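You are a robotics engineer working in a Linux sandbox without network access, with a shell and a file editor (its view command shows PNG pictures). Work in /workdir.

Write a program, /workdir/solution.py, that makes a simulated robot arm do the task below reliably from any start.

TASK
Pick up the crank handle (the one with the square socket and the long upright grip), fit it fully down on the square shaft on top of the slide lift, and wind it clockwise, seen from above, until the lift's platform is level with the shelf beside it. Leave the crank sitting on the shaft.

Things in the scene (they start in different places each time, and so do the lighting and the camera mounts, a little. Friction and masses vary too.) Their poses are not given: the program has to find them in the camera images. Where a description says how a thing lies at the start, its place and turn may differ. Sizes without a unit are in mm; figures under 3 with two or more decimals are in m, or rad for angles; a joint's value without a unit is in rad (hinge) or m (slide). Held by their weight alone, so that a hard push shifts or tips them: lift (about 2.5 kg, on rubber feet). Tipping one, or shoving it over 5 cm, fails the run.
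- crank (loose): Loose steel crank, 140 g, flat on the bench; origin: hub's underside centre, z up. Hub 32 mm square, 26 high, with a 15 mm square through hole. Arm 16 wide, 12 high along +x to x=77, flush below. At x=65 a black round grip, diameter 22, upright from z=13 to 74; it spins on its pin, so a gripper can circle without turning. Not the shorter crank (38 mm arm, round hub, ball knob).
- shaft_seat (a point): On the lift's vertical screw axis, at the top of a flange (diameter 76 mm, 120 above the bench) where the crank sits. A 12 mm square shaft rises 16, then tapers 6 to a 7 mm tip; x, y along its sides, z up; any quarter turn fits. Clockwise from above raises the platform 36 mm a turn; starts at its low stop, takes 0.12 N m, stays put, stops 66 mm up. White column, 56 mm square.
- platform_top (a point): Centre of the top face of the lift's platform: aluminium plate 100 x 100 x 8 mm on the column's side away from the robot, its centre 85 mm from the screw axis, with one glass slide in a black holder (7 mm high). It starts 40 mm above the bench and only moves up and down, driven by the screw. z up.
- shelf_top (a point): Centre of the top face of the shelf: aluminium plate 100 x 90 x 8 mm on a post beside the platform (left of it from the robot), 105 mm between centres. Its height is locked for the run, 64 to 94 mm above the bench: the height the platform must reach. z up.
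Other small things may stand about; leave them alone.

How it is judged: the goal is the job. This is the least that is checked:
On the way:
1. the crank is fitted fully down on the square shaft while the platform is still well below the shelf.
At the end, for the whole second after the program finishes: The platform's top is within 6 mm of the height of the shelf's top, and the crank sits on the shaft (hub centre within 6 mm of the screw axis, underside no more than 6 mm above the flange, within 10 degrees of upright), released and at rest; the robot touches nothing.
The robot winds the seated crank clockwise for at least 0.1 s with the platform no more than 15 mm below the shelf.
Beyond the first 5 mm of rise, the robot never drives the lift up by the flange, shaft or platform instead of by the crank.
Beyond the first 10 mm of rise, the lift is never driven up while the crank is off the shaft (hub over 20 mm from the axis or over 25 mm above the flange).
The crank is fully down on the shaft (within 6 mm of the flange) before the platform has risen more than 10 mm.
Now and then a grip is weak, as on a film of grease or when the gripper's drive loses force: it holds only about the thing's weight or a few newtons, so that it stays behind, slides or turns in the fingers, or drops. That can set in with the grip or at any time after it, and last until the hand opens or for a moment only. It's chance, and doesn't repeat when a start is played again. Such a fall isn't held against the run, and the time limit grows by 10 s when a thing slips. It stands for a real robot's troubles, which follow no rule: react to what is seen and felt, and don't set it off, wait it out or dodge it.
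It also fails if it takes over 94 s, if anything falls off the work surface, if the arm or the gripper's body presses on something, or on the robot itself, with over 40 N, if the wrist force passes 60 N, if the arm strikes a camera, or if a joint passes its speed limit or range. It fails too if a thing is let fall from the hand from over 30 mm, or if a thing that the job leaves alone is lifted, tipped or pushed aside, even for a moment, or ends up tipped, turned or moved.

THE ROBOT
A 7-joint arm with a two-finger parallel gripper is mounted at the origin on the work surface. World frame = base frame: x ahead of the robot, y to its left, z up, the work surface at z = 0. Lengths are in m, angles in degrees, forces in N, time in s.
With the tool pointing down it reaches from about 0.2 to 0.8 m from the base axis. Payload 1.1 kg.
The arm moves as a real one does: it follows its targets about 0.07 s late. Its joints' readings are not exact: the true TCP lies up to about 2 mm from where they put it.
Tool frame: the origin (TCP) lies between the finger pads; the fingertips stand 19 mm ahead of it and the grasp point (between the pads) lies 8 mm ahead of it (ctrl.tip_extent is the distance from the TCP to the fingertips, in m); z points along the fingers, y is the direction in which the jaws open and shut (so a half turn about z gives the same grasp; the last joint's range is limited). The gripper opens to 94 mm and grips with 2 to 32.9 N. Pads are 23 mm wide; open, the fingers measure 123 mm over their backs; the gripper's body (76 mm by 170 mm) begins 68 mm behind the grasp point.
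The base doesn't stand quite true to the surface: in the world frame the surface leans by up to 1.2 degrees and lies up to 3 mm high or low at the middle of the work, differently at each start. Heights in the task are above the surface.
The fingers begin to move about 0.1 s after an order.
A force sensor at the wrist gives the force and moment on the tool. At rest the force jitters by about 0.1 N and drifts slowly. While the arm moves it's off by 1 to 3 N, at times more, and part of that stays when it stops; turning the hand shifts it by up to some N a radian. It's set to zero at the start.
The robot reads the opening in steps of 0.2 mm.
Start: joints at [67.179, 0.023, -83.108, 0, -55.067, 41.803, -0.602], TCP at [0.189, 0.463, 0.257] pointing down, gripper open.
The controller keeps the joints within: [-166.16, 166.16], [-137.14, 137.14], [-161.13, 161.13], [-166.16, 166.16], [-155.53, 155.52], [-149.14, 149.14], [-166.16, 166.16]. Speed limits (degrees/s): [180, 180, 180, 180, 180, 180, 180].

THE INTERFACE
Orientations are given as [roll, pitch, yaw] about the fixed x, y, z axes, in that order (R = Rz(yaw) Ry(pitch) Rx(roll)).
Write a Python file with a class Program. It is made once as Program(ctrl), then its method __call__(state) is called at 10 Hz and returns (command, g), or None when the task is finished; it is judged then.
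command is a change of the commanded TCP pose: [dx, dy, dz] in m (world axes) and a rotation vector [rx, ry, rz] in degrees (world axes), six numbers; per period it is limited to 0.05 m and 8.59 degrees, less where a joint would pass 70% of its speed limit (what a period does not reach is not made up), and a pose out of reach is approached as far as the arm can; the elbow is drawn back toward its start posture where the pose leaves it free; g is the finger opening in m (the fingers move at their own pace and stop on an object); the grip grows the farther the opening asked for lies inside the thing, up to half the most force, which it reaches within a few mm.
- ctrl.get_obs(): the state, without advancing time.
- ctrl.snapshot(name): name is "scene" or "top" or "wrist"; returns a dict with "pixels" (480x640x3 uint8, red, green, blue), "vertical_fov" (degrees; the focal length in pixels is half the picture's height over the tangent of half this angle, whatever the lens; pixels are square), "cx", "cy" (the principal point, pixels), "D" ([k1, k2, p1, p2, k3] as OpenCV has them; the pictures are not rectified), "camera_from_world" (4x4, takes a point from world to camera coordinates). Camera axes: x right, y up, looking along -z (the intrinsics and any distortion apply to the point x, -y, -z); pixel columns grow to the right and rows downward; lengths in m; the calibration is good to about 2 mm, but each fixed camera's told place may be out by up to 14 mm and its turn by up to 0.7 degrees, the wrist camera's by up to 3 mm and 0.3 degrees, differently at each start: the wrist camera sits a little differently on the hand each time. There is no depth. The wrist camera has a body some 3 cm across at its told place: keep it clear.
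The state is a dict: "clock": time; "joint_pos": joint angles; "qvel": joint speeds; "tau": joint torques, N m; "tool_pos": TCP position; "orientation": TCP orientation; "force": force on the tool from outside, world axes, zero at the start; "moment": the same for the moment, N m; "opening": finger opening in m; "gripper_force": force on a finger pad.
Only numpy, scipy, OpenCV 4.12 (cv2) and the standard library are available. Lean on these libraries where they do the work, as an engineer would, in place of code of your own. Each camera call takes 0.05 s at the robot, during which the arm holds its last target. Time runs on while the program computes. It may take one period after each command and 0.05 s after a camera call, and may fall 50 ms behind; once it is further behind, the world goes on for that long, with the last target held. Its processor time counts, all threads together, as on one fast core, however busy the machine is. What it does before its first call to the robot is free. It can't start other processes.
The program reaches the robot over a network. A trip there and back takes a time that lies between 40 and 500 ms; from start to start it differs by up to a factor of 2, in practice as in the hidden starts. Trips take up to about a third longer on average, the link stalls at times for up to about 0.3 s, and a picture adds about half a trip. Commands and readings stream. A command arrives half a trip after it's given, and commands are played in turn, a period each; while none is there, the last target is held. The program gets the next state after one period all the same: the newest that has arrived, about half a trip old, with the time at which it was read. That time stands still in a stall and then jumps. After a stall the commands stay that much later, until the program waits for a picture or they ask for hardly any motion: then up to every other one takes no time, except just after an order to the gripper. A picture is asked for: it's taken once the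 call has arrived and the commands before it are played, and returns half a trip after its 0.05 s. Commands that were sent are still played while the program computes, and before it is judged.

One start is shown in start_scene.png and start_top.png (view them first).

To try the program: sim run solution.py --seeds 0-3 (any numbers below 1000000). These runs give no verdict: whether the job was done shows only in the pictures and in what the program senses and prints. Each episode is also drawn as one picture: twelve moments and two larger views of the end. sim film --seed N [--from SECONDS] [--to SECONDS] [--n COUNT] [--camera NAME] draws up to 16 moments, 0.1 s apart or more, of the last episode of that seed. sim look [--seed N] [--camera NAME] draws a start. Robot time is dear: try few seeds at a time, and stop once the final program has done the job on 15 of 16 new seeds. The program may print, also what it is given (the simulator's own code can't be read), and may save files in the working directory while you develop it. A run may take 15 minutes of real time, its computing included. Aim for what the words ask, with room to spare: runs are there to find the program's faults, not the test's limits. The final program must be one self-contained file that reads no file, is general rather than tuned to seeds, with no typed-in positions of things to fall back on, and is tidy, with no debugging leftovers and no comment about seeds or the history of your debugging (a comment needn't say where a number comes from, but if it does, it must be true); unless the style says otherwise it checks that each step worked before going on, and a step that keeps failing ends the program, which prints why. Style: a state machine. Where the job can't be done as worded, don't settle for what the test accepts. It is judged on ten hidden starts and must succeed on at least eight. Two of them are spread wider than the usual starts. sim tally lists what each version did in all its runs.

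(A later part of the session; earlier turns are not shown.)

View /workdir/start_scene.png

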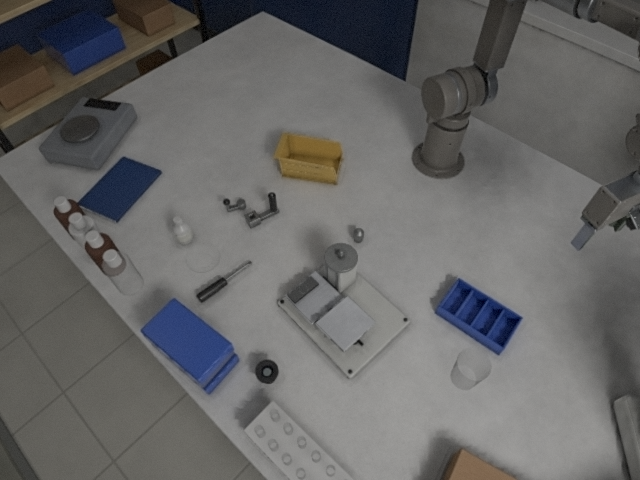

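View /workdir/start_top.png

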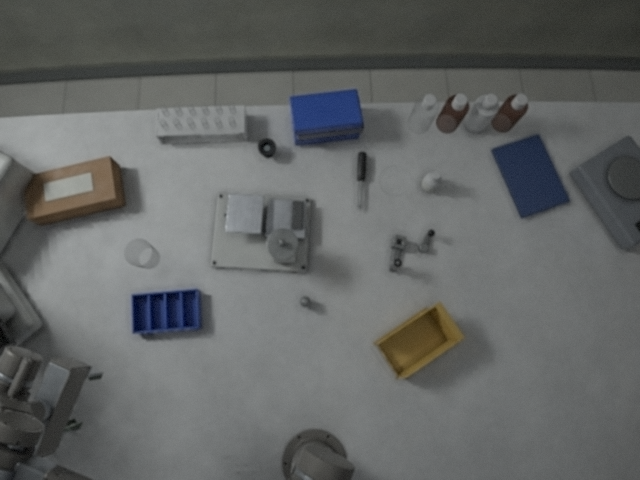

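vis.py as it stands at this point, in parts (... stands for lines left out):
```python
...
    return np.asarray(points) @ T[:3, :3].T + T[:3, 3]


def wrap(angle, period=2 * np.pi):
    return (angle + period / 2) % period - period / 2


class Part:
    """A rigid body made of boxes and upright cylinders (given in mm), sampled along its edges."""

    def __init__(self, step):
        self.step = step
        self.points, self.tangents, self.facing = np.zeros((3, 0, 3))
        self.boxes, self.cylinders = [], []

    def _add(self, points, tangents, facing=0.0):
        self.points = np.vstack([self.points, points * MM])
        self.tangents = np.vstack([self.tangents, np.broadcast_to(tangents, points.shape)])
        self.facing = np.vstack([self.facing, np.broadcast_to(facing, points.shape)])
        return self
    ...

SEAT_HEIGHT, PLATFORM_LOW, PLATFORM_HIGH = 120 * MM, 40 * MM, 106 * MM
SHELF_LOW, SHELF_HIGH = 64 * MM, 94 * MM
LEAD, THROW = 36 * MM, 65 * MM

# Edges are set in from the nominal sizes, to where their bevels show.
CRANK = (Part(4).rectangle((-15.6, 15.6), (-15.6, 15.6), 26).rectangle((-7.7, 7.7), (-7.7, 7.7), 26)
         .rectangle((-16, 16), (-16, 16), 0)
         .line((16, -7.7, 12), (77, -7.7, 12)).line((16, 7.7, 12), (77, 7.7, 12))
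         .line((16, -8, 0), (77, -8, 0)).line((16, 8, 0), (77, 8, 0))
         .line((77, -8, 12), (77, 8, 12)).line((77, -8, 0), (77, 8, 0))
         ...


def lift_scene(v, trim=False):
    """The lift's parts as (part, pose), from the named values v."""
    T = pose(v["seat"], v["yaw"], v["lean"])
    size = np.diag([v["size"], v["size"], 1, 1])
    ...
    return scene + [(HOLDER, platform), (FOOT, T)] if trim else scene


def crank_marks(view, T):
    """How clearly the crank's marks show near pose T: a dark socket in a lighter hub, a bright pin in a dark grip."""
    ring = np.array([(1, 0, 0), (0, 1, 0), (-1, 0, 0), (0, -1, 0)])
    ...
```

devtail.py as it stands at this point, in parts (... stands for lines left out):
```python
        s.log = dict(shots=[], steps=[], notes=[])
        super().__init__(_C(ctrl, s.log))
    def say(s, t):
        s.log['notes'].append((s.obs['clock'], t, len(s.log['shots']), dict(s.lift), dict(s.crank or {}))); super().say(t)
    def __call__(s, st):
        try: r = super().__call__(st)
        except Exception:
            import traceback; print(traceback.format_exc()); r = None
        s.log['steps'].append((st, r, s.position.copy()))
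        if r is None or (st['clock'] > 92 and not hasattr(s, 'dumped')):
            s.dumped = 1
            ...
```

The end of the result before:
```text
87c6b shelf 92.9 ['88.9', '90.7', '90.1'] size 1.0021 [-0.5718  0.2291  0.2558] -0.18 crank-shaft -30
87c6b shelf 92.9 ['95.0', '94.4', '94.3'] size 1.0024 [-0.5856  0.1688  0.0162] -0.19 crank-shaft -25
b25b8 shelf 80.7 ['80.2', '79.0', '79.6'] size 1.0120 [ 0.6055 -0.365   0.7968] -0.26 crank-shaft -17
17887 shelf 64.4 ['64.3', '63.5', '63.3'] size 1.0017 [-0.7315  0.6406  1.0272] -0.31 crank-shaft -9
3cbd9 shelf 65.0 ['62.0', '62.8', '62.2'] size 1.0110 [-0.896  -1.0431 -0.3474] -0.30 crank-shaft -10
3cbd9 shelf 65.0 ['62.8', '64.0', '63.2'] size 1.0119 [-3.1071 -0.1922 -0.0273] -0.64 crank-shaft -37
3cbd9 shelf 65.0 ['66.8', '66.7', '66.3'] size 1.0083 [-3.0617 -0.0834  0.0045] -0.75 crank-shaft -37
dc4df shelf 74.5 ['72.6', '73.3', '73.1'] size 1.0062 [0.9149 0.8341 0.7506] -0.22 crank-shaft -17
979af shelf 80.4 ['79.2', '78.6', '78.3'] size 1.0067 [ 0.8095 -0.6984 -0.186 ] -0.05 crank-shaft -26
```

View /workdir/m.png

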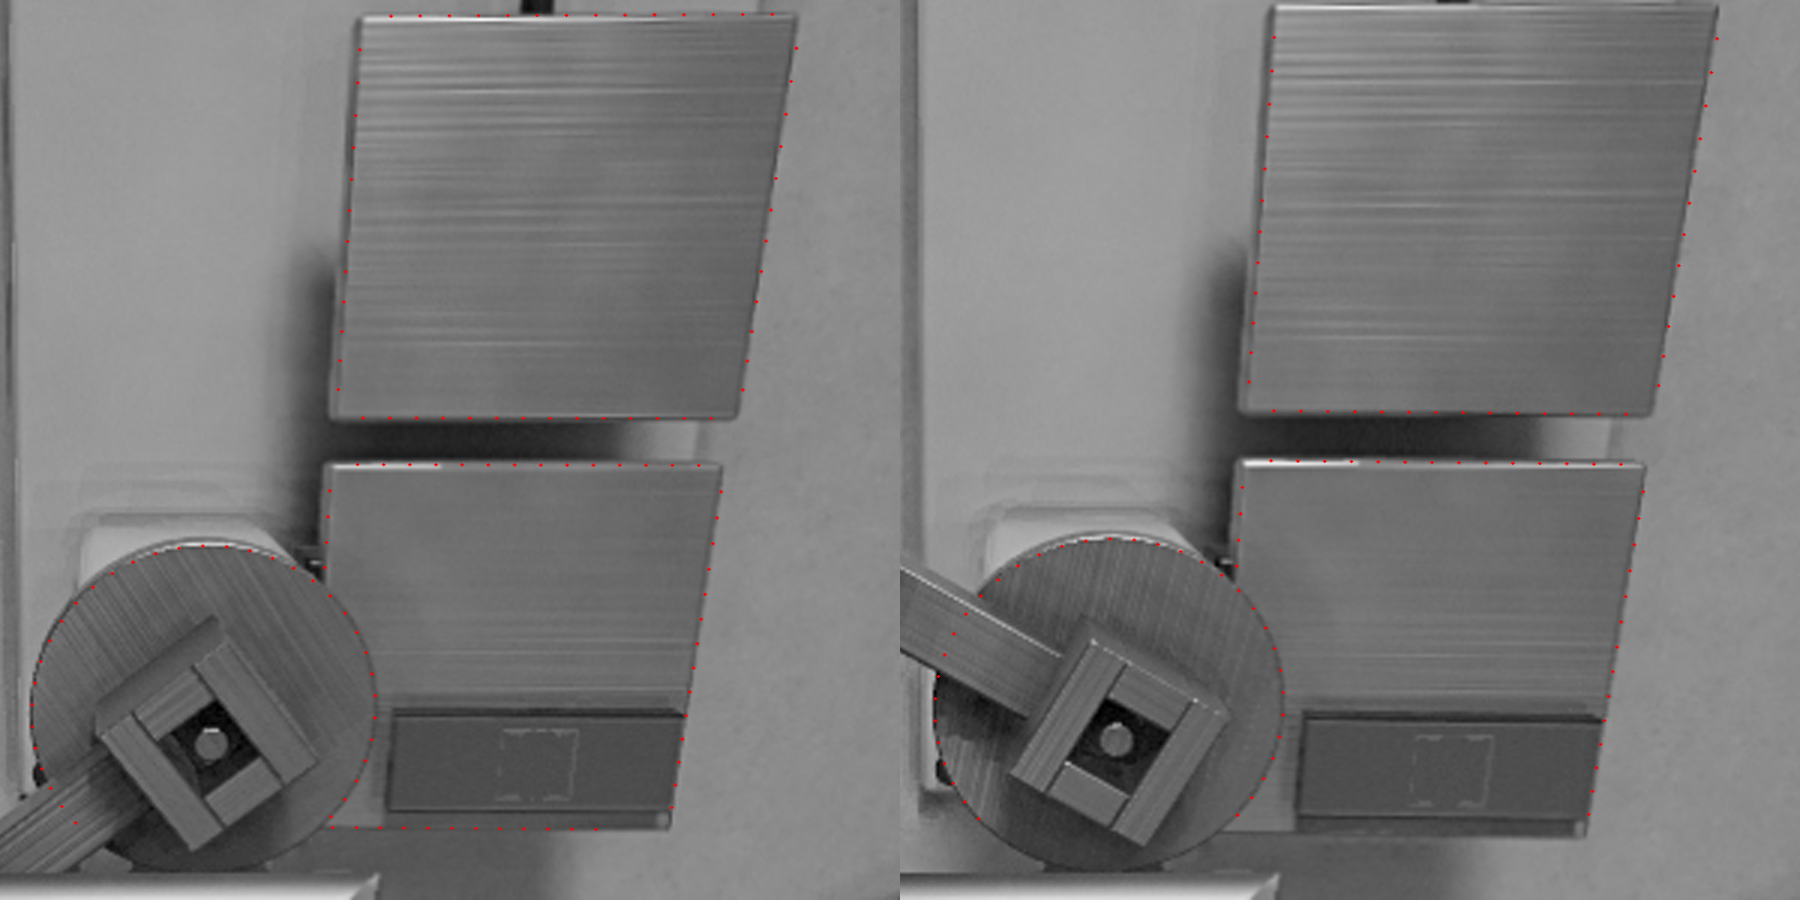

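```bash
cd /workdir; python3 - <<'E'
s=open('vis.py').read()
s='''"""Fit the crank on the slide lift's shaft and wind the platform up level with the shelf.

The overhead camera finds the lift and the crank roughly. Edge models fitted to wrist pictures then give their
poses, the shelf's height and the wrist camera's own mounting error. The crank is carried by its hub, released
on the shaft, taken again by its spinning grip and wound by a counted angle; a last look checks the result.
Lengths are in m and angles in rad, except the models' dimensions, which are in mm.
"""
'''+s
s=s.replace('''         .line((16, -7.7, 12)''','''         .line((16, 16, 0), (16, 16, 26)).line((16, -16, 0), (16, -16, 26))
         .line((-16, 16, 0), (-16, 16, 26)).line((-16, -16, 0), (-16, -16, 26))
         .line((16, -7.7, 12)''')
s=s.replace('''LEAD, THROW = 36 * MM, 65 * MM
''','''LEAD, THROW, ARM_LENGTH = 36 * MM, 65 * MM, 77 * MM
HUB_WIDTH, GRIP_WIDTH = 32 * MM, 22 * MM
UNKNOWN_LIFT = dict(seat=np.zeros(3), yaw=0.0, lean=np.zeros(2), platform=PLATFORM_LOW,
                    shelf=(SHELF_LOW + SHELF_HIGH) / 2, shaft=0.0, size=1.0, mount=np.zeros(6))
# The ways the crank can rest: upright (0), or on either side, propped on its hub's edge and its grip.
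RESTS = {0: np.eye(4), **{side: pose((0, 0, 17.5 * MM), lean=(0, 0.1)) @ pose(lean=(side * np.pi / 2, 0))
                          for side in (1, -1)}}
''')
s=s.replace('''def wrap(angle, period=2 * np.pi):
    return (angle + period / 2) % period - period / 2
''','''def wrap(angle, period=2 * np.pi):
    return (angle + period / 2) % period - period / 2


def at_height(xy, z):
    return np.array([xy[0], xy[1], z])


def direction(angle):
    return np.array([np.cos(angle), np.sin(angle), 0.0])


def bearing(vector):
    return np.arctan2(vector[1], vector[0])
''')
s=s.replace('''    """The lift's parts as (part, pose), from the named values v."""''','''    """The lift's parts as (part, pose), from the named values v; size absorbs how wide the plates' bevels look."""''')
s=s.replace('''def crank_marks(''','''def shaft_scene(v):
    return [(SHAFT, pose(v["seat"], v["shaft"], v["lean"]))]


def crank_pose(v):
    return pose(v["hub"], v["turn"], v["tilt"]) @ RESTS[v["rest"]]


def crank_scene(v):
    return [(CRANK, crank_pose(v))]


# ---------------------------------------------------------------- perception

REACH_CENTRE, REACH_HALF = (0.5, 0.0), (0.3, 0.55)    # the part of the bench that is searched
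ALL_ROUND = np.radians(np.arange(0, 360, 6))


def crank_marks(''')
s+='''

def spot_lift(view):
    """Likely places of the lift in a fixed camera's picture, best first, as (seat, yaw)."""
    found = search(view, lift_scene(UNKNOWN_LIFT, trim=True), at_height(REACH_CENTRE, SEAT_HEIGHT), REACH_HALF,
                   4 * MM, np.radians(np.arange(-75, 76, 3)), 3)
    return [(at_height((x, y), SEAT_HEIGHT), yaw) for _, x, y, yaw in found]


def spot_crank(view):
    """Likely places of the crank in a fixed camera's picture, best first, as (middle, turn)."""
    found = search(view, [(CRANK, RESTS[0])], at_height(REACH_CENTRE, 0), REACH_HALF, 2.5 * MM, ALL_ROUND, 20)
    found.sort(key=lambda c: -c[0] - crank_marks(view, pose((c[1], c[2], 0), c[3])))
    return [(at_height((x, y), 0) + THROW / 2 * direction(turn), turn) for _, x, y, turn in found[:4]]


def locate_lift(view, v):
    """The lift's place and yaw to within a few mm, from one wrist picture, and the score of the match."""
    scene = lift_scene(dict(v, seat=np.zeros(3), yaw=0.0, lean=np.zeros(2)), trim=True)
    scene = [(part, T) for part, T in scene if part is not SHELF]
    (score, x, y, yaw), = search(view, scene, v["seat"], (0.05, 0.05), 1.5 * MM,
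                                 v["yaw"] + np.radians(np.arange(-9, 10)))
    return dict(v, seat=at_height((x, y), v["seat"][2]), yaw=yaw), score


def scan(views, build, v, name, options, part):
    """v with the named value set to the option that lays the part best on the pictures."""
    marks = [support(views, build(dict(v, **{name: option})), part) for option in options]
    return dict(v, **{name: options[np.argmax(np.convolve(marks, (1, 2, 1), "same"))]})


def measure_lift(views, v):
    """The lift's pose, the shelf's height, the shaft's turn and the wrist camera's mount, from several pictures."""
    spread = dict(seat=[4 * MM] * 3, yaw=0.03, lean=[0.008] * 2, mount=[1.5 * MM] * 3 + [0.002] * 3)
    v = fit(views, lambda v: lift_scene(v)[:2], v, spread, (12, 8, 4))
    v = scan(views, lift_scene, v, "shelf", np.arange(SHELF_LOW - 5 * MM, SHELF_HIGH + 5 * MM, MM), SHELF)
    v = fit(views, lift_scene, v, dict(spread, shelf=4 * MM, size=0.005), (4, 3, 2))
    v = scan(views[-1:], shaft_scene, v, "shaft", v["yaw"] + np.radians(np.arange(-51, 52, 3)), SHAFT)
    return fit(views, shaft_scene, v, dict(shaft=0.1), (2, 2))


def measure_platform(views, v, crank):
    """The platform's height, allowing for the lift having been nudged, and the support that the result has."""
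    def build(v):
        return lift_scene(v) + crank_scene(crank)

    v = dict(v, seat=at_height(crank["hub"], v["seat"][2]))
    v = fit(views, lambda v: lift_scene(v)[::2], v, dict(seat=[3 * MM, 3 * MM, MM], yaw=0.03), (10, 6, 3))
    v = scan(views, build, v, "platform", np.arange(PLATFORM_LOW - 3 * MM, PLATFORM_HIGH + 3 * MM, MM), PLATFORM)
    v = fit(views, build, v, dict(seat=[1.5 * MM] * 3, yaw=0.01, platform=4 * MM, size=0.005), (4, 3, 2))
    return v, min(support(views, build(v), part) for part in (PLATFORM, SHELF))


def crank_mark(views, v):
    """How sure it is that the crank is as v says: about 0.9 when it is, under CRANK_SURE when it is not."""
    mark = support(views, crank_scene(v))
    if v["rest"] == 0:
        mark += 0.5 * (max(crank_marks(view, crank_pose(v)) for view in views) - 0.4)
    return mark


def locate_crank(view, lift, centre, half, rests=(0,)):
    """The crank's pose to within a few mm, resting on the level of centre, from one wrist picture; and its mark."""
    options = []
    for rest in rests:
        cell = 1.2 * MM if half < 0.1 else 2 * MM
        for score, x, y, turn in search(view, [(CRANK, RESTS[rest])], centre, (half, half), cell, ALL_ROUND, 3):
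            v = dict(hub=at_height((x, y), centre[2]), turn=turn, tilt=lift["lean"], rest=rest, mount=lift["mount"])
            v = fit([view], crank_scene, v, dict(hub=[2 * MM] * 3, turn=0.05), (5, 3))
            options.append((v, crank_mark([view], v), score))
    return max(options, key=lambda option: option[1] + option[2])[:2]
'''
open('vis2.py','w').write(s)
E
cat > ctl2.py <<'E'


# ---------------------------------------------------------------- the robot

PERIOD = 0.1
CAMERA_OUT, CAMERA_UP = 79 * MM, 133 * MM   # the wrist camera from the TCP
WRIST_ROWS = 280                            # below this row the hand fills the wrist picture
WRIST_RANGE = np.radians(161)               # of the last joint, less a margin
TRAVEL = 65 * MM                            # TCP above the seat: clears the shaft, also with the crank in the hand
OVER_CRANK = 110 * MM                       # TCP above the crank's underside: clears its grip
HUB_GRASP, GRIP_GRASP = 26 * MM, 54 * MM    # TCP above the crank's underside
JAWS_OPEN, SQUEEZE = 46 * MM, 7 * MM
TAKE_UP = np.radians(34)                    # the crank turns this far against the shaft before it drives it
WIND_RATE = np.radians(60)
LEVEL_ENOUGH = 3 * MM
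LIFT_SURE, CRANK_SURE = 0.6, 0.72


class Failure(Exception):
    pass


def profile(cruise, ramp=0.4):
    """Shares of a path, one a period, for a move of cruise seconds at full speed that ramps in and out."""
    ramp = min(ramp, max(cruise, 2 * PERIOD))
    speed = np.convolve(np.ones(max(1, int(np.ceil(cruise / PERIOD)))), np.ones(round(ramp / PERIOD) + 1))
    return np.cumsum(speed) / speed.sum()


def beyond(value, band):
    return value - np.clip(value, -band, band)


def never():
    return False


class Arm:
    """Moves, as generators of commands.

    The hand's heading is the direction of the side that carries the camera; a positive pitch lowers that side.
    """

    def __init__(self, ctrl):
        self.ctrl = ctrl
        self.obs = ctrl.get_obs()
        self.position = np.array(self.obs["tool_pos"])
        self.heading, self.pitch = bearing(self.hand()[:, 0]), 0.0
        self.jaws = self.obs["opening"]

    def hand(self):
        """The hand's measured pose: at the TCP, x toward the camera's side, z back along the fingers."""
        T = pose(self.obs["tool_pos"])
        T[:3, :3] = Rotation.from_euler("xyz", self.obs["orientation"], degrees=True).as_matrix() * (-1, 1, -1)
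        return T

    def holds(self, width):
        return abs(self.obs["opening"] - width) < 3 * MM

    def gauge(self):
        """A function that gives the force on the tool, counted from now."""
        zero = np.array(self.obs["force"])
        return lambda: self.obs["force"] - zero

    def guard(self, limit):
        """A function that tells whether the force on the tool has changed by more than limit."""
        force = self.gauge()
        return lambda: np.linalg.norm(force()) > limit

    def nearest_heading(self, place, angle, period, margin=0.0):
        """Of angle and its repeats at period, the nearest to the present heading that the wrist allows at place."""
        options = wrap(angle) + period * np.arange(-4, 5)
        options = options[np.abs(options - bearing(place)) <= WRIST_RANGE - margin]
        return options[np.argmin(np.abs(options - self.heading))] if len(options) else None

    def step(self, position, heading=None, pitch=None):
        before = Rotation.from_euler("yz", (self.pitch, self.heading))
        self.heading = self.heading if heading is None else heading
        self.pitch = self.pitch if pitch is None else pitch
        turn = (Rotation.from_euler("yz", (self.pitch, self.heading)) * before.inv()).as_rotvec(degrees=True)
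        shift, self.position = position - self.position, np.array(position)
        return np.r_[shift, turn], self.jaws

    def hold(self, periods):
        for _ in range(periods):
            yield self.step(self.position)

    def move(self, goal, heading=None, pitch=None, speed=0.3, stop=never):
        """Go straight to goal. Like the moves below, returns False if stop() cut it short."""
        start, angles = self.position, np.array([self.heading, self.pitch])
        turn = np.array([self.heading if heading is None else heading, self.pitch if pitch is None else pitch]) - angles
        cruise = max(np.linalg.norm(goal - start) / speed, np.linalg.norm(turn * (1, 2)) / np.radians(80))
        for share in profile(cruise) if cruise > 0 else ():
            if stop():
                return False
            yield self.step(start + share * (goal - start), *(angles + share * turn))
        return True

    def rise(self, z, stop=never):
        return (yield from self.move(at_height(self.position, max(z, self.position[2])), speed=0.2, stop=stop))

    def settle(self, stop=never):
        """Wait until the readings show the arm at rest at its target."""
        for _ in range(15):
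            if stop():
                return False
            if np.linalg.norm(self.obs["tool_pos"] - self.position) < 3 * MM and np.abs(self.obs["qvel"]).max() < 1:
                break
            yield from self.hold(1)
        return True

    def descend(self, goal, speed, stop):
        """Go down to goal from right above it, steering out the arm's sideways error; back off when stopped."""
        top, trim = self.position[2], np.zeros(3)
        for share in profile((top - goal[2]) / speed):
            if stop():
                break
            trim += 0.1 * np.clip(at_height(goal - self.obs["tool_pos"], 0), -MM, MM)
            yield self.step(at_height(goal, top + share * (goal[2] - top)) + trim)
        if (yield from self.settle(stop)):
            return True
        self.reached = self.obs["tool_pos"][2]
        yield self.step(at_height(self.position, self.reached))
        return False

    def set_jaws(self, opening):
        """Order an opening and wait until the fingers are there or have stopped on something."""
        before, self.jaws = self.obs["opening"], opening
        for _ in range(20):
            last = self.obs
            yield from self.hold(1)
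            now = self.obs["opening"]
            still = self.obs["clock"] > last["clock"] + PERIOD / 2 and abs(now - last["opening"]) < 0.3 * MM
            if abs(now - opening) < 1.5 * MM or (still and abs(now - before) > 2 * MM):
                break

    def picture(self, mount):
        """A wrist picture from rest. If the arm has fallen short of its target, carry on from where it is."""
        yield from self.hold(2)
        view = View(self.ctrl.snapshot("wrist"), WRIST_ROWS)
        view.correct(mount)
        self.obs = self.ctrl.get_obs()
        behind = wrap(bearing(self.hand()[:, 0]) - self.heading)
        if np.linalg.norm(self.obs["tool_pos"] - self.position) > 8 * MM or abs(behind) > 0.04:
            self.position, self.heading = np.array(self.obs["tool_pos"]), self.heading + behind
        return view

    def look_from(self, eye, heading, mount):
        yield from self.move(eye - CAMERA_OUT * direction(heading) - (0, 0, CAMERA_UP), heading)
        return (yield from self.picture(mount))


class Program:
    """The state machine. Each state is a generator of commands that returns the next state, or None at the end."""

    def __init__(self, ctrl):
        self.ctrl, self.arm = ctrl, Arm(ctrl)
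        self.lift, self.crank = dict(UNKNOWN_LIFT), None
        self.lift_places, self.crank_places = [], []
        self.pick = None            # the crank as it first lay: a free place on the bench
        self.held = None            # the crank's pose in the hand
        self.seat_view = None
        self.fallen = self.wound = False
        self.tries = Counter()
        self.machine = self.run()

    def __call__(self, state):
        self.arm.obs = state
        return next(self.machine, None)

    def run(self):
        state = self.survey
        try:
            while state:
                self.say(state.__name__)
                state = yield from state()
        except Failure as reason:
            self.say(f"giving up: {reason}")

    def say(self, text):
        print(f"{self.arm.obs['clock']:5.1f} s  {text}")

    def retry(self, reason, state, limit=3):
        self.tries[reason] += 1
        if self.tries[reason] > limit:
            raise Failure(reason)
        self.say(reason)
        return state

    # ------------------------------------------------------------ helpers

    def bench(self, place):
        """The point of the bench under place, from the way the lift stands on it."""
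        v = self.lift
        dx, dy = place[:2] - v["seat"][:2]
        return at_height(place, v["seat"][2] - SEAT_HEIGHT + v["lean"][0] * dy - v["lean"][1] * dx)

    def look_at(self, point, height, heading, aside=0.0):
        """A picture with the TCP at height and point in the middle of the rows that the hand leaves free."""
        height += CAMERA_UP
        eye = point + 0.08 * (height - point[2]) * direction(heading) + aside * direction(heading + np.pi / 2)
        return (yield from self.arm.look_from(at_height(eye, height), heading, self.lift["mount"]))

    def look_at_lift(self, eye, quarters):
        """A picture from eye, given from the seat in the lift's axes, with the hand turned against the lift."""
        v = self.lift
        heading = np.clip(v["yaw"] + quarters * np.pi / 2, bearing(v["seat"]) - 2.3, bearing(v["seat"]) + 2.3)
        return (yield from self.arm.look_from(apply(pose(v["seat"], v["yaw"]), eye), heading, v["mount"]))

    def hub_heading(self, hub, turn):
        """Jaws across the hub, with the crank's arm under the camera if the wrist can turn that far."""
        heading = self.arm.nearest_heading(hub, turn, 2 * np.pi)
        return self.arm.nearest_heading(hub, turn, np.pi) if heading is None else heading

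    def clear_of_lift(self, T):
        """Whether the gripper's body, with the hand at pose T, keeps off the lift's column and plates."""
        body = apply(T, np.mgrid[-38:38:5j, -85:85:9j, 60:100:3j].reshape(3, -1).T * MM)
        x, y, z = apply(np.linalg.inv(pose(self.lift["seat"], self.lift["yaw"])), body).T / MM
        column = (np.hypot(x, y) < 44) & (z < 4) | (np.hypot(x, y) < 14) & (z < 26)
        shelf = (np.abs(x - 85) < 54) & (np.abs(y - 105) < 49) & (z < (self.lift["shelf"] - SEAT_HEIGHT) / MM + 4)
        return not (column | shelf).any()

    def slipped(self):
        """Look at the crank in the hand. Returns the state that deals with a slip, or None if it is held well."""
        arm = self.arm
        view = yield from arm.picture(self.lift["mount"])
        if arm.obs["opening"] < HUB_WIDTH - 3 * MM:
            return self.lose_crank("the crank slipped out of the fingers")
        moved = not arm.holds(HUB_WIDTH)
        if self.held[0, 0] > 0:
            def build(v):
                return [(CRANK, arm.hand() @ pose(v["slide"], lean=(0, v["droop"])) @ self.held)]

            v = fit([view], build, dict(slide=np.zeros(3), droop=0.0, mount=self.lift["mount"]),
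                    dict(slide=[MM] * 3, droop=0.02), (8, 5, 3))
            mark = support([view], build(v))
            self.say(f"hand {v['slide']} {v['droop']:.3f} {mark:.2f} {arm.obs['gripper_force']}")  # DEV
            moved |= mark < 0.7 or abs(v["droop"]) > 0.06 or np.abs(v["slide"]).max() > 4 * MM
        return self.retry("the crank has moved in the fingers", self.set_down) if moved else None

    def lose_crank(self, reason):
        """Plan to search the bench around the hand, and then where the crank came from."""
        here, heading = self.bench(self.arm.obs["tool_pos"]), self.arm.heading
        self.fallen = True
        self.crank_places = [(here, heading), (here, heading + np.pi / 2), ((here + self.pick["hub"]) / 2, heading)]
        return self.retry(reason, self.study_crank)

    # ------------------------------------------------------------ states

    def survey(self):
        """Find the lift and the crank roughly, from overhead."""
        view = View(self.ctrl.snapshot("top"))
        self.lift_places, self.crank_places = spot_lift(view), spot_crank(view)
        yield from self.arm.hold(1)
        return self.study_lift

    def study_lift(self):
        """Measure the lift from three sides, which also calibrates the wrist camera's mount."""
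        seat, yaw = self.lift_places[0]
        self.lift = dict(UNKNOWN_LIFT, seat=seat, yaw=yaw)
        yield from self.arm.rise(0.25)
        views = [(yield from self.look_at_lift((0.0, 0.075, 0.265), 1))]
        self.lift, score = locate_lift(views[0], self.lift)
        if score < 0.25:
            self.lift_places.append(self.lift_places.pop(0))
            return self.retry("the lift is not where it seemed to be", self.study_lift, 2)
        views.append((yield from self.look_at_lift((0.07, -0.02, 0.26), 0)))
        views.append((yield from self.look_at_lift((0.02, -0.03, TRAVEL + CAMERA_UP), -1)))
        self.lift = measure_lift(views, self.lift)
        mark = min(support(views, lift_scene(self.lift), part) for part in (FLANGE, PLATFORM, SHELF))
        self.say(f"{score:.2f} {mark:.2f} {self.lift}")  # DEV
        if mark < LIFT_SURE:
            return self.retry("the lift's edges do not fit the pictures", self.study_lift, 1)
        return self.study_crank

    def study_crank(self):
        """Measure the crank from two places, the second one above it with the hand turned for the grasp."""
        arm, (place, turn) = self.arm, self.crank_places[0]
        middle, height = self.bench(place), self.lift["seat"][2] + TRAVEL
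        arm.jaws = JAWS_OPEN
        yield from arm.rise(height)
        if self.fallen:
            view = yield from self.look_at(middle, height + 0.07, arm.nearest_heading(middle, turn, np.pi, 0.3))
            v, mark = locate_crank(view, self.lift, middle, 0.18, RESTS)
        else:
            heading = np.clip(self.hub_heading(middle, turn), arm.heading - 2, arm.heading + 2)
            aside = -0.06 * np.sign(direction(heading + np.pi / 2) @ middle)
            view = yield from self.look_at(middle + (0, 0, 0.03), height, heading, aside)
            v, mark = locate_crank(view, self.lift, middle, 0.075)
        self.say(f"{mark:.2f} {v}")  # DEV
        if mark < CRANK_SURE:
            self.crank_places.append(self.crank_places.pop(0))
            return self.retry("the crank is not where it seemed to be", self.study_crank)
        middle = apply(crank_pose(v), (0.035, 0, 0.035))
        if v["rest"]:
            heading = arm.nearest_heading(middle, v["turn"] + np.pi / 2, np.pi, 0.6)
        else:
            heading = self.hub_heading(v["hub"], v["turn"])
        aside = 0.06 * np.sign(direction(heading + np.pi / 2) @ (middle - view.eye)) if self.fallen else 0.0
        views = [view, (yield from self.look_at(middle, height - 0.01, heading, aside))]
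        spread = dict(hub=[3 * MM] * 3, turn=0.05, tilt=[0.05 if self.fallen else 0.002] * 2)
        self.crank = fit(views, crank_scene, v, spread, (10, 6, 3, 2))
        mark = crank_mark(views, self.crank)
        self.say(f"{mark:.2f} {self.crank}")  # DEV
        if mark < CRANK_SURE:
            self.crank_places.append(self.crank_places.pop(0))
            return self.retry("the crank's edges do not fit the pictures", self.study_crank)
        self.crank_places.insert(0, (middle, v["turn"]))
        self.pick = self.pick or dict(self.crank)
        return self.stand_up if v["rest"] else self.take_hub

    def take_hub(self):
        arm, hub = self.arm, self.crank["hub"]
        heading = arm.heading + wrap(self.crank["turn"] - arm.heading, np.pi)
        grasp = hub + (0, 0, HUB_GRASP)
        if not self.clear_of_lift(pose(grasp, heading)):
            return self.retry("the crank stands too near the lift for a grasp on its hub", self.fetch, 2)
        yield from arm.move(at_height(hub, arm.position[2]), heading)
        yield from arm.move(grasp + (0, 0, 0.035), speed=0.2)
        yield from arm.settle()
        if not (yield from arm.descend(grasp, 0.04, arm.guard(8))):
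            return self.retry("the fingers met something on the way down to the hub", self.study_crank)
        yield from arm.set_jaws(HUB_WIDTH - SQUEEZE)
        if not arm.holds(HUB_WIDTH):
            yield from arm.set_jaws(JAWS_OPEN)
            return self.retry("the fingers missed the hub", self.study_crank)
        self.held = np.linalg.inv(arm.hand()) @ crank_pose(self.crank)
        return self.carry

    def carry(self):
        """Take the crank to just above the shaft, checking it off the bench, short of the lift, and on arrival."""
        arm, seat = self.arm, self.lift["seat"]
        heading = arm.nearest_heading(seat, self.lift["shaft"], np.pi / 2, 0.4)
        away = at_height(arm.position - seat, 0)
        beside = seat + away * min(1, 0.15 / np.linalg.norm(away)) + (0, 0, TRAVEL - 5 * MM)
        above = seat - self.held[0, 3] * direction(heading) + (0, 0, 31 * MM - self.held[2, 3])

        def lost():
            return not arm.holds(HUB_WIDTH)

        yield from arm.rise(arm.position[2] + 0.02, lost)
        if remedy := (yield from self.slipped()):
            return remedy
        yield from arm.rise(beside[2], lost)
        yield from arm.move(beside, heading, stop=lost)
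        if remedy := (yield from self.slipped()):
            return remedy
        yield from arm.move(above, speed=0.2, stop=lost)
        return (yield from self.slipped()) or self.insert

    def insert(self):
        """Lower the socket over the shaft until the crank lies on the flange, and let go."""
        arm, seat = self.arm, self.lift["seat"]
        goal = at_height(arm.position, seat[2] - self.held[2, 3] + 0.5 * MM)
        if not (yield from arm.descend(goal, 0.018, arm.guard(8))) and arm.reached > goal[2] + 8 * MM:
            if arm.holds(HUB_WIDTH):
                return self.retry("the crank does not go down on the shaft", self.set_down, 2)
        self.crank.update(hub=seat, turn=arm.heading + bearing(self.held[:, 0]))
        yield from arm.set_jaws(JAWS_OPEN)
        return self.check_seat

    def check_seat(self):
        """Look whether the crank sits fully down on the shaft, and where it points."""
        arm, seat = self.arm, self.lift["seat"]
        yield from arm.rise(seat[2] + OVER_CRANK)
        middle = seat + 0.03 * direction(self.crank["turn"]) + (0, 0, 0.04)
        self.seat_view = yield from self.look_at(middle, seat[2] + OVER_CRANK, arm.heading)
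        v, mark = locate_crank(self.seat_view, self.lift, seat, 0.02)
        self.say(f"{mark:.2f} {v['hub'] - seat} {v['turn']:.2f}")  # DEV
        if mark < CRANK_SURE:
            return self.lose_crank("the crank is not on the shaft")
        self.crank = v
        if v["hub"][2] - seat[2] > 5 * MM:
            return self.retry("the crank sits high on the shaft", self.take_hub, 2)
        return self.check_level if self.wound else self.take_grip

    def take_grip(self):
        arm = self.arm
        grasp = apply(crank_pose(self.crank), (THROW, 0, GRIP_GRASP))
        heading = arm.nearest_heading(self.lift["seat"], self.crank["turn"], np.pi, 0.3)
        yield from arm.move(at_height(grasp, arm.position[2]), heading)
        if not (yield from arm.descend(grasp, 0.07, arm.guard(8))):
            return self.retry("the fingers met something on the way down to the grip", self.check_seat)
        yield from arm.set_jaws(GRIP_WIDTH - SQUEEZE)
        if not arm.holds(GRIP_WIDTH):
            yield from arm.set_jaws(JAWS_OPEN)
            return self.retry("the fingers missed the grip", self.check_seat)
        return self.wind

    def wind(self):
        """Circle the grip about the screw by the angle that the rise needs, yielding to sideways and upward forces."""
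        arm, v, start = self.arm, self.lift, self.crank["turn"]
        rise = v["shelf"] - v["platform"]
        sense = np.sign(rise)
        shaft = v["shaft"] - 2 * np.pi * (v["platform"] - PLATFORM_LOW) / LEAD
        taken_up = wrap(sense * (shaft - start) - 0.25, np.pi / 2) + 0.25
        sweep = 2 * np.pi * abs(rise) / LEAD + max(TAKE_UP - taken_up, 0)
        axis = pose(at_height(v["seat"], arm.position[2]), lean=v["lean"])
        axis[2, 3] -= (axis[:3, :3] @ direction(start))[2] * THROW - 0.5 * MM
        force, radius, give = arm.gauge(), THROW - 0.5 * MM, np.zeros(3)
        self.wound = True
        # The last few degrees go back, to unload the crank before it is let go.
        for swept in np.r_[sweep * profile(sweep / WIND_RATE, 0.6), sweep - np.radians([0, 0, 2, 4, 6, 7])]:
            if not arm.holds(GRIP_WIDTH) or np.linalg.norm(force()) > 22:
                self.say("the grip slipped or jammed")
                break
            outward = direction(bearing(arm.obs["tool_pos"] - v["seat"]))
            pull = beyond(force() @ outward, 1.0)
            radius = np.clip(radius + 0.015 * MM * pull, THROW - 3 * MM, THROW + 2 * MM)
            give += 0.015 * MM * pull * outward + (0, 0, 0.03 * MM * beyond(force()[2], 1.5))
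            give = np.clip(give, -3 * MM, 3 * MM)
            self.crank["turn"] = start - sense * swept
            yield arm.step(apply(axis, radius * direction(self.crank["turn"])) + give)
        self.say(f"give {give} {radius:.4f} {np.degrees(taken_up):.0f}")  # DEV
        yield from arm.set_jaws(JAWS_OPEN)
        return self.check_seat

    def check_level(self):
        """Look slantwise across the platform and the shelf, where a step between them shows best."""
        side = 1 if self.arm.heading > self.lift["yaw"] else -1
        view = yield from self.look_at_lift((-0.03, 0.055 + 0.02 * side, 0.265), side)
        v, mark = measure_platform([view, self.seat_view], self.lift, self.crank)
        self.say(f"{mark:.2f} {v['seat'] - self.lift['seat']} {v['size']:.4f}")  # DEV
        if mark < LIFT_SURE:
            return self.retry("the platform's edges do not fit the pictures", self.check_seat, 2)
        self.lift = v
        self.say(f"platform {v['platform'] / MM:.1f} mm, shelf {v['shelf'] / MM:.1f} mm")
        if abs(v["platform"] - v["shelf"]) > LEVEL_ENOUGH:
            return self.retry("the platform is not level yet", self.take_grip)
        self.say("done")
        return None

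    # ------------------------------------------------------------ states that recover from a slip

    def set_down(self):
        """Put the crank back on the bench, along an arc about its arm's end that lays it flat however it hangs."""
        arm = self.arm
        place = self.crank if arm.position[2] < self.lift["seat"][2] else self.pick
        hub, turn = place["hub"], place["turn"]
        heading = arm.nearest_heading(hub, turn + bearing(self.held[:, 0]), np.pi / 12)
        heading = self.heading_for(hub, turn + bearing(self.held[:, 0]))
        along = direction(heading + bearing(self.held[:, 0]))
        pads = HUB_GRASP - 8 * MM

        def hand_at(droop):
            c, s = np.cos(droop), np.sin(droop)
            return hub + (ARM_LENGTH * (1 - c) + pads * s) * along + (0, 0, ARM_LENGTH * s + pads * c + 6 * MM)

        def lost():
            return arm.obs["opening"] < HUB_WIDTH - 3 * MM

        if place is self.pick:
            droop = np.pi / 2
            yield from arm.rise(self.lift["seat"][2] + OVER_CRANK + 0.015, lost)
            yield from arm.move(at_height(hand_at(droop), arm.position[2]), heading, stop=lost)
            yield from arm.move(hand_at(droop) + (0, 0, 0.025), speed=0.2, stop=lost)
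        else:
            droop = np.arcsin(np.clip((arm.position[2] - hub[2] - HUB_GRASP) / ARM_LENGTH, 0, 1))
        yield from arm.move(hand_at(droop), speed=0.04, stop=lost)
        pressed = arm.guard(35)
        for share in profile(droop * ARM_LENGTH / 0.05):
            if lost() or pressed():
                break
            yield arm.step(hand_at(droop * (1 - share)))
        yield from arm.set_jaws(JAWS_OPEN)
        return self.lose_crank("the crank is put down")

    def stand_up(self):
        """Take a crank that lies on its side by the end of its grip, and tip it over its hub's lower edge."""
        arm, T, swing = self.arm, crank_pose(self.crank), np.radians(36)
        sense = np.sign(direction(arm.heading) @ T[:3, 2])
        heading = bearing(sense * T[:3, 2])
        heading = arm.heading + wrap(heading - arm.heading)
        floor = self.crank["hub"][2]
        pads = at_height(apply(T, (THROW, 0, 58 * MM)), floor + 19 * MM)
        pivot = at_height(apply(T, (THROW, 0, 0)), floor)
        first = pose(pads, heading) @ pose(lean=(0, sense * swing)) @ pose((0, 0, 8 * MM))
        hinge = pose(pivot, heading)
        path = [(hinge @ pose((0, 0, 3 * MM * share), lean=(0, -2 * sense * swing * share)) @ np.linalg.inv(hinge) @ first,
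                 sense * swing * (1 - 2 * share)) for share in profile(2.0)]
        if not all(self.clear_of_lift(T) for T, _ in path):
            raise Failure("the crank lies on its side too near the lift to be stood up")
        grasp = first[:3, 3]
        yield from arm.move(at_height(grasp, arm.position[2]), heading, sense * swing)
        yield from arm.move(grasp + (0, 0, 0.035), speed=0.2)
        yield from arm.settle()
        if (yield from arm.descend(grasp, 0.04, arm.guard(8))):
            yield from arm.set_jaws(GRIP_WIDTH - SQUEEZE)
            pressed = arm.guard(25)
            for T, pitch in path:
                if pressed() or not arm.holds(GRIP_WIDTH):
                    break
                yield arm.step(T[:3, 3], pitch=pitch)
            yield from arm.set_jaws(JAWS_OPEN + 0.02)
        yield from arm.rise(floor + OVER_CRANK + 0.02)
        yield from arm.move(at_height(arm.position, self.lift["seat"][2] + TRAVEL), pitch=0.0)
        return self.retry("the crank lay on its side", self.study_crank, 2)

    def fetch(self):
        """Carry an upright crank by the top of its grip from beside the lift back to where it first lay."""
        arm, seat = self.arm, self.lift["seat"]
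        grasp = apply(crank_pose(self.crank), (THROW, 0, 72 * MM))
        heading = arm.nearest_heading(grasp, bearing(grasp - seat), np.pi, 0.3)
        if not self.clear_of_lift(pose(grasp, heading)):
            raise Failure("the crank stands too near the lift to be reached")
        yield from arm.move(at_height(grasp, max(arm.position[2], grasp[2] + 0.04)), heading)
        if not (yield from arm.descend(grasp, 0.07, arm.guard(8))):
            return self.study_crank
        yield from arm.set_jaws(GRIP_WIDTH - SQUEEZE)
        goal = apply(crank_pose(self.pick), (THROW, 0, 73 * MM))
        height = seat[2] + 0.1
        yield from arm.rise(height)
        turned = arm.heading + wrap(self.pick["turn"] - self.crank["turn"])
        yield from arm.move(at_height(goal, height))
        yield from arm.move(goal + (0, 0, 0.02), speed=0.2)
        yield from arm.descend(goal, 0.04, arm.guard(8))
        yield from arm.set_jaws(JAWS_OPEN)
        return self.lose_crank("the crank is put down")
E
python3 - <<'E'
s=open('/workdir/ctl2.py').read()
s=s.replace('''        heading = arm.nearest_heading(hub, turn + bearing(self.held[:, 0]), np.pi / 12)
        heading = self.heading_for(hub, turn + bearing(self.held[:, 0]))
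''','''        heading = bearing(hub) + np.clip(wrap(turn + bearing(self.held[:, 0]) - bearing(hub)), -WRIST_RANGE, WRIST_RANGE)
''')
s=s.replace('''        place = self.crank if arm.position[2] < self.lift["seat"][2] else self.pick
''','''        low = arm.position[2] < self.lift["seat"][2]
        place = self.crank if low else self.pick
''')
s=s.replace('''        if place is self.pick:
            droop = np.pi / 2
''','''        if low:
            droop = np.arcsin(np.clip((arm.position[2] - hub[2] - HUB_GRASP) / ARM_LENGTH, 0, 1))
        else:
            droop = np.pi / 2
''').replace('''        else:
            droop = np.arcsin(np.clip((arm.position[2] - hub[2] - HUB_GRASP) / ARM_LENGTH, 0, 1))
        yield from arm.move(hand_at''','''        yield from arm.move(hand_at''')
s=s.replace('''        turned = arm.heading + wrap(self.pick["turn"] - self.crank["turn"])
''','')
open('/workdir/ctl2.py','w').write(s)
s=open('/workdir/devtail.py').read()
s=s.replace("s.obs['clock']","s.arm.obs['clock']").replace("s.position.copy()","s.arm.position.copy()")
s=s.replace("        s.log['steps']","        r = s.tamper(r)\n        s.log['steps']").replace("    def say(s","    def tamper(s, r): return r\n    def say(s")
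open('/workdir/devtail.py','w').write(s)
E
cat vis2.py ctl2.py > src.py; cat > go.sh <<'E'
cat src.py devtail.py $2 > dev.py; sim run dev.py --seeds $1 | sed -e "s/'mount': array([^)]*)//; s/array//g; s/\(\.[0-9]\{4\}\)[0-9]*/\1/g; s/peaks.*limit)://" | grep -v printed | cut -c1-220
E
sh go.sh 7-12
```

```text
seed 7: ran (41.99 s, 1.54 s of it while the program computed)
   {'wrist_N': 9.69, 'joint_speed': 0.56}
      0.0 s  survey
      1.1 s  study_lift
      8.4 s  0.41 0.88 {'seat': ([0.5798, 0.0545, 0.1256]), 'yaw': -0.2155, 'lean': ([ 0.0218, -0.0029]), 'platform': 0.04, 'shelf': 0.0716, 'shaft': -0.2114, 'size': 1.0049, }
      8.4 s  study_crank
     11.3 s  0.94 {'hub': ([ 0.5156, -0.247 , -0.0038]), 'turn': 1.3658, 'tilt': ([ 0.0218, -0.0029]), 'rest': 0, }
     13.3 s  0.95 {'hub': ([ 0.5155, -0.2471, -0.0029]), 'turn': 1.3680, 'tilt': ([ 0.0146, -0.0026]), 'rest': 0, }
     13.3 s  take_hub
     17.1 s  carry
     18.0 s  hand [ 0.0004 -0.0005  0.0012] 0.012 0.93 16.4129
     20.8 s  hand [ 0.0006 -0.0002  0.0014] 0.010 0.96 16.4129
     22.5 s  hand [ 0.0003 -0.0003  0.0014] 0.015 0.92 16.4128
     22.5 s  insert
     25.1 s  check_seat
     27.0 s  1.01 [-0.     -0.0007 -0.0004] 1.37
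     27.0 s  take_grip
     29.8 s  wind
     36.9 s  give [-0.0001 -0.0018 -0.0004] 0.0629 -1
     37.5 s  check_seat
     39.4 s  0.95 [-0.0021 -0.0005 -0.0009] 1.77
     39.4 s  check_level
     40.4 s  0.86 [-0.002 -0.001 -0.   ] 1.0077
     40.4 s  platform 70.9 mm, shelf 71.7 mm
     40.4 s  done
    log fdd7d
seed 8: ran (56.92 s, 1.83 s of it while the program computed)
   {'wrist_N': 9.64, 'joint_speed': 0.45}
      0.0 s  survey
      0.8 s  study_lift
      7.7 s  0.46 0.87 {'seat': ([0.5011, 0.1702, 0.1215]), 'yaw': 0.2240, 'lean': ([0.0018, 0.0092]), 'platform': 0.04, 'shelf': 0.0886, 'shaft': 0.2504, 'size': 1.0074, }
      7.7 s  study_crank
     10.2 s  0.96 {'hub': ([ 0.5906, -0.0316,  0.0002]), 'turn': 3.6362, 'tilt': ([0.0018, 0.0092]), 'rest': 0, }
     11.5 s  0.98 {'hub': ([ 0.5908, -0.0315,  0.0007]), 'turn': 3.6358, 'tilt': ([-0.0001,  0.0049]), 'rest': 0, }
     11.5 s  take_hub
     15.2 s  carry
     16.2 s  the crank slipped out of the fingers
     16.2 s  study_crank
     20.6 s  0.97 {'hub': ([ 0.5876, -0.0332, -0.0023]), 'turn': 3.6236, 'tilt': ([0.0018, 0.0092]), 'rest': 0, }
     24.3 s  0.93 {'hub': ([ 0.5883, -0.0328,  0.0021]), 'turn': 3.6284, 'tilt': ([-0.0062,  0.0141]), 'rest': 0, }
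     24.3 s  take_hub
     28.4 s  carry
     29.4 s  hand [-0.0003 -0.0004 -0.0026] 0.015 0.92 16.4295
     32.5 s  hand [ 0.0007  0.0001 -0.0014] 0.013 0.96 16.4293
     34.2 s  hand [-0.0002 -0.0005 -0.0029] 0.013 0.97 16.4296
     34.2 s  insert
     37.0 s  check_seat
     38.8 s  1.00 [ 0.0004 -0.0005 -0.0002] 4.96
     38.8 s  take_grip
     42.0 s  wind
     51.9 s  give [-0.0015  0.0003  0.0004] 0.0634 0
     52.5 s  check_seat
     54.1 s  0.99 [-0.0017  0.0008  0.0002] 2.43
     54.1 s  check_level
     55.1 s  0.91 [-0.0018  0.0008  0.0012] 1.0080
     55.1 s  platform 87.6 mm, shelf 88.6 mm
     55.1 s  done
    log cfb2d
seed 9: ran (44.63 s, 1.65 s of it while the program computed)
   {'wrist_N': 9.38, 'joint_speed': 0.45}
      0.0 s  survey
      1.2 s  study_lift
      8.5 s  0.40 0.88 {'seat': ([0.6037, 0.1377, 0.1194]), 'yaw': 0.2211, 'lean': ([-0.0128,  0.0164]), 'platform': 0.04, 'shelf': 0.0855, 'shaft': 0.2120, 'size': 1.0089, }
      8.5 s  study_crank
     11.4 s  0.86 {'hub': ([ 0.6008, -0.3455,  0.0031]), 'turn': 3.7513, 'tilt': ([-0.0128,  0.0164]), 'rest': 0, }
     12.6 s  0.86 {'hub': ([ 0.6009, -0.3455,  0.0031]), 'turn': 3.7504, 'tilt': ([-0.0107,  0.0157]), 'rest': 0, }
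     12.6 s  take_hub
     16.4 s  carry
     17.4 s  hand [-0.0006 -0.0001 -0.0025] 0.006 0.90 16.3962
     20.6 s  hand [-0.0004 -0.0002 -0.0013] 0.008 0.91 16.3960
     22.5 s  hand [-0.0005 -0.0004 -0.0023] 0.007 0.91 16.3961
     22.5 s  insert
     25.2 s  check_seat
     27.1 s  0.95 [-0.     -0.0014  0.0003] 4.93
     27.1 s  take_grip
     30.2 s  wind
     39.6 s  give [-0.0022 -0.0007  0.    ] 0.0638 -0
     40.2 s  check_seat
     41.9 s  0.95 [-0.005  -0.0029 -0.    ] 2.97
     41.9 s  check_level
     43.0 s  0.91 [-0.0053 -0.0026  0.0011] 1.0007
     43.0 s  platform 86.7 mm, shelf 85.6 mm
     43.0 s  done
    log 81fa1
seed 10: ran (47.67 s, 1.68 s of it while the program computed)
   {'wrist_N': 9.62, 'joint_speed': 0.47}
      0.0 s  survey
      1.3 s  study_lift
      9.1 s  0.46 0.86 {'seat': ([0.5736, 0.1241, 0.1214]), 'yaw': -0.2801, 'lean': ([0.0169, 0.0167]), 'platform': 0.04, 'shelf': 0.0785, 'shaft': -0.2626, 'size': 1.0063, }
      9.1 s  study_crank
     12.5 s  0.90 {'hub': ([ 0.4348, -0.214 ,  0.0003]), 'turn': 5.7537, 'tilt': ([0.0169, 0.0167]), 'rest': 0, }
     13.8 s  0.95 {'hub': ([ 0.4348, -0.2139,  0.0001]), 'turn': 5.7541, 'tilt': ([0.0162, 0.0188]), 'rest': 0, }
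     13.8 s  take_hub
     18.0 s  carry
     19.2 s  hand [ 0.0009  0.0003 -0.0009] -0.001 0.97 16.4153
     22.2 s  hand [ 0.0005  0.0002 -0.0007] 0.005 0.95 16.4150
     24.2 s  hand [ 0.0012  0.0003 -0.0006] -0.002 0.96 16.4149
     24.2 s  insert
     27.2 s  check_seat
     29.3 s  0.96 [ 0.0009 -0.0008 -0.0005] 6.04
     29.3 s  take_grip
     32.6 s  wind
     40.8 s  give [-0.0001  0.0001 -0.0011] 0.0627 -1
     41.7 s  check_seat
     43.7 s  0.99 [-0.0006  0.0022 -0.0009] 5.29
     43.7 s  check_level
     46.1 s  0.83 [-0.0006  0.0017 -0.0001] 1.0049
     46.1 s  platform 78.7 mm, shelf 78.5 mm
     46.1 s  done
    log 506ed
seed 11: ran (40.76 s, 1.26 s of it while the program computed)
   {'wrist_N': 13.46, 'joint_speed': 0.54}
      0.0 s  survey
      0.8 s  study_lift
      8.1 s  0.47 0.87 {'seat': ([0.5589, 0.0928, 0.1175]), 'yaw': -0.3738, 'lean': ([-0.0015, -0.0086]), 'platform': 0.04, 'shelf': 0.0669, 'shaft': -0.3496, 'size': 1.0041, }
      8.1 s  study_crank
     10.8 s  0.93 {'hub': ([ 0.5416, -0.1646, -0.0023]), 'turn': 3.0594, 'tilt': ([-0.0015, -0.0086]), 'rest': 0, }
     11.8 s  0.94 {'hub': ([ 0.5415, -0.1647, -0.0025]), 'turn': 3.0617, 'tilt': ([-0.0043, -0.0094]), 'rest': 0, }
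     11.8 s  take_hub
     16.0 s  carry
     21.2 s  insert
     23.8 s  check_seat
     26.0 s  0.99 [ 0.0006 -0.0004 -0.0007] 2.78
     26.0 s  take_grip
     28.5 s  wind
     34.8 s  give [-0.0016  0.0012 -0.0014] 0.0635 0
     35.4 s  check_seat
     37.0 s  0.95 [ 0.0013  0.0001 -0.0006] 4.19
     37.0 s  check_level
     39.2 s  0.87 [ 0.0016 -0.0006 -0.0002] 1.0086
     39.2 s  platform 67.1 mm, shelf 67.0 mm
     39.2 s  done
    log d1467
seed 12: ran (52.48 s, 1.46 s of it while the program computed)
   {'wrist_N': 8.36, 'joint_speed': 0.59}
      0.0 s  survey
      0.6 s  study_lift
      7.6 s  0.44 0.89 {'seat': ([0.5462, 0.2188, 0.1225]), 'yaw': -0.2520, 'lean': ([-0.0128, -0.0081]), 'platform': 0.04, 'shelf': 0.0746, 'shaft': -0.2502, 'size': 1.0088, }
      7.6 s  study_crank
     10.5 s  0.89 {'hub': ([ 0.6275, -0.2332,  0.0074]), 'turn': 2.1085, 'tilt': ([-0.0128, -0.0081]), 'rest': 0, }
     12.9 s  0.93 {'hub': ([ 0.627 , -0.2337,  0.0061]), 'turn': 2.1063, 'tilt': ([-0.0182, -0.0098]), 'rest': 0, }
     12.9 s  take_hub
     16.6 s  carry
     17.6 s  hand [-0.0003 -0.0002 -0.    ] 0.003 0.92 16.4216
     18.7 s  the crank slipped out of the fingers
     18.7 s  study_crank
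     20.6 s  0.98 {'hub': ([ 0.6306, -0.2419,  0.0065]), 'turn': 2.1111, 'tilt': ([-0.0128, -0.0081]), 'rest': 0, }
     22.3 s  0.92 {'hub': ([ 0.6307, -0.2417,  0.0077]), 'turn': 2.1078, 'tilt': ([-0.0097, -0.0113]), 'rest': 0, }
     22.3 s  take_hub
     26.3 s  carry
     27.2 s  hand [-0.0006 -0.0004 -0.0015] 0.010 0.92 16.3707
     30.4 s  hand [-0.0007 -0.0012 -0.0002] 0.008 0.98 16.3710
     32.2 s  hand [-0.0006 -0.0004 -0.0012] 0.010 0.91 16.3710
     32.2 s  insert
     35.0 s  check_seat
     36.9 s  0.97 [-0.     -0.0015 -0.0003] 1.32
     36.9 s  take_grip
     39.9 s  wind
     47.5 s  give [-0.0006 -0.0001 -0.    ] 0.0636 0
     48.1 s  check_seat
     50.0 s  0.97 [-0.0016  0.0015 -0.0007] 0.94
     50.0 s  check_level
     50.9 s  0.89 [-0.0012  0.0021  0.0002] 1.0051
     50.9 s  platform 73.3 mm, shelf 74.6 mm
     50.9 s  done
    log 9d9ef
seed 7 drawn, picture: /workdir/pics/film_29_7.png
seed 8 drawn, picture: /workdir/pics/film_29_8.png
seed 9 drawn, picture: /workdir/pics/film_29_9.png
seed 10 drawn, picture: /workdir/pics/film_29_10.png
seed 11 drawn, picture: /workdir/pics/film_29_11.png
seed 12 drawn, picture: /workdir/pics/film_29_12.png
6 run
```

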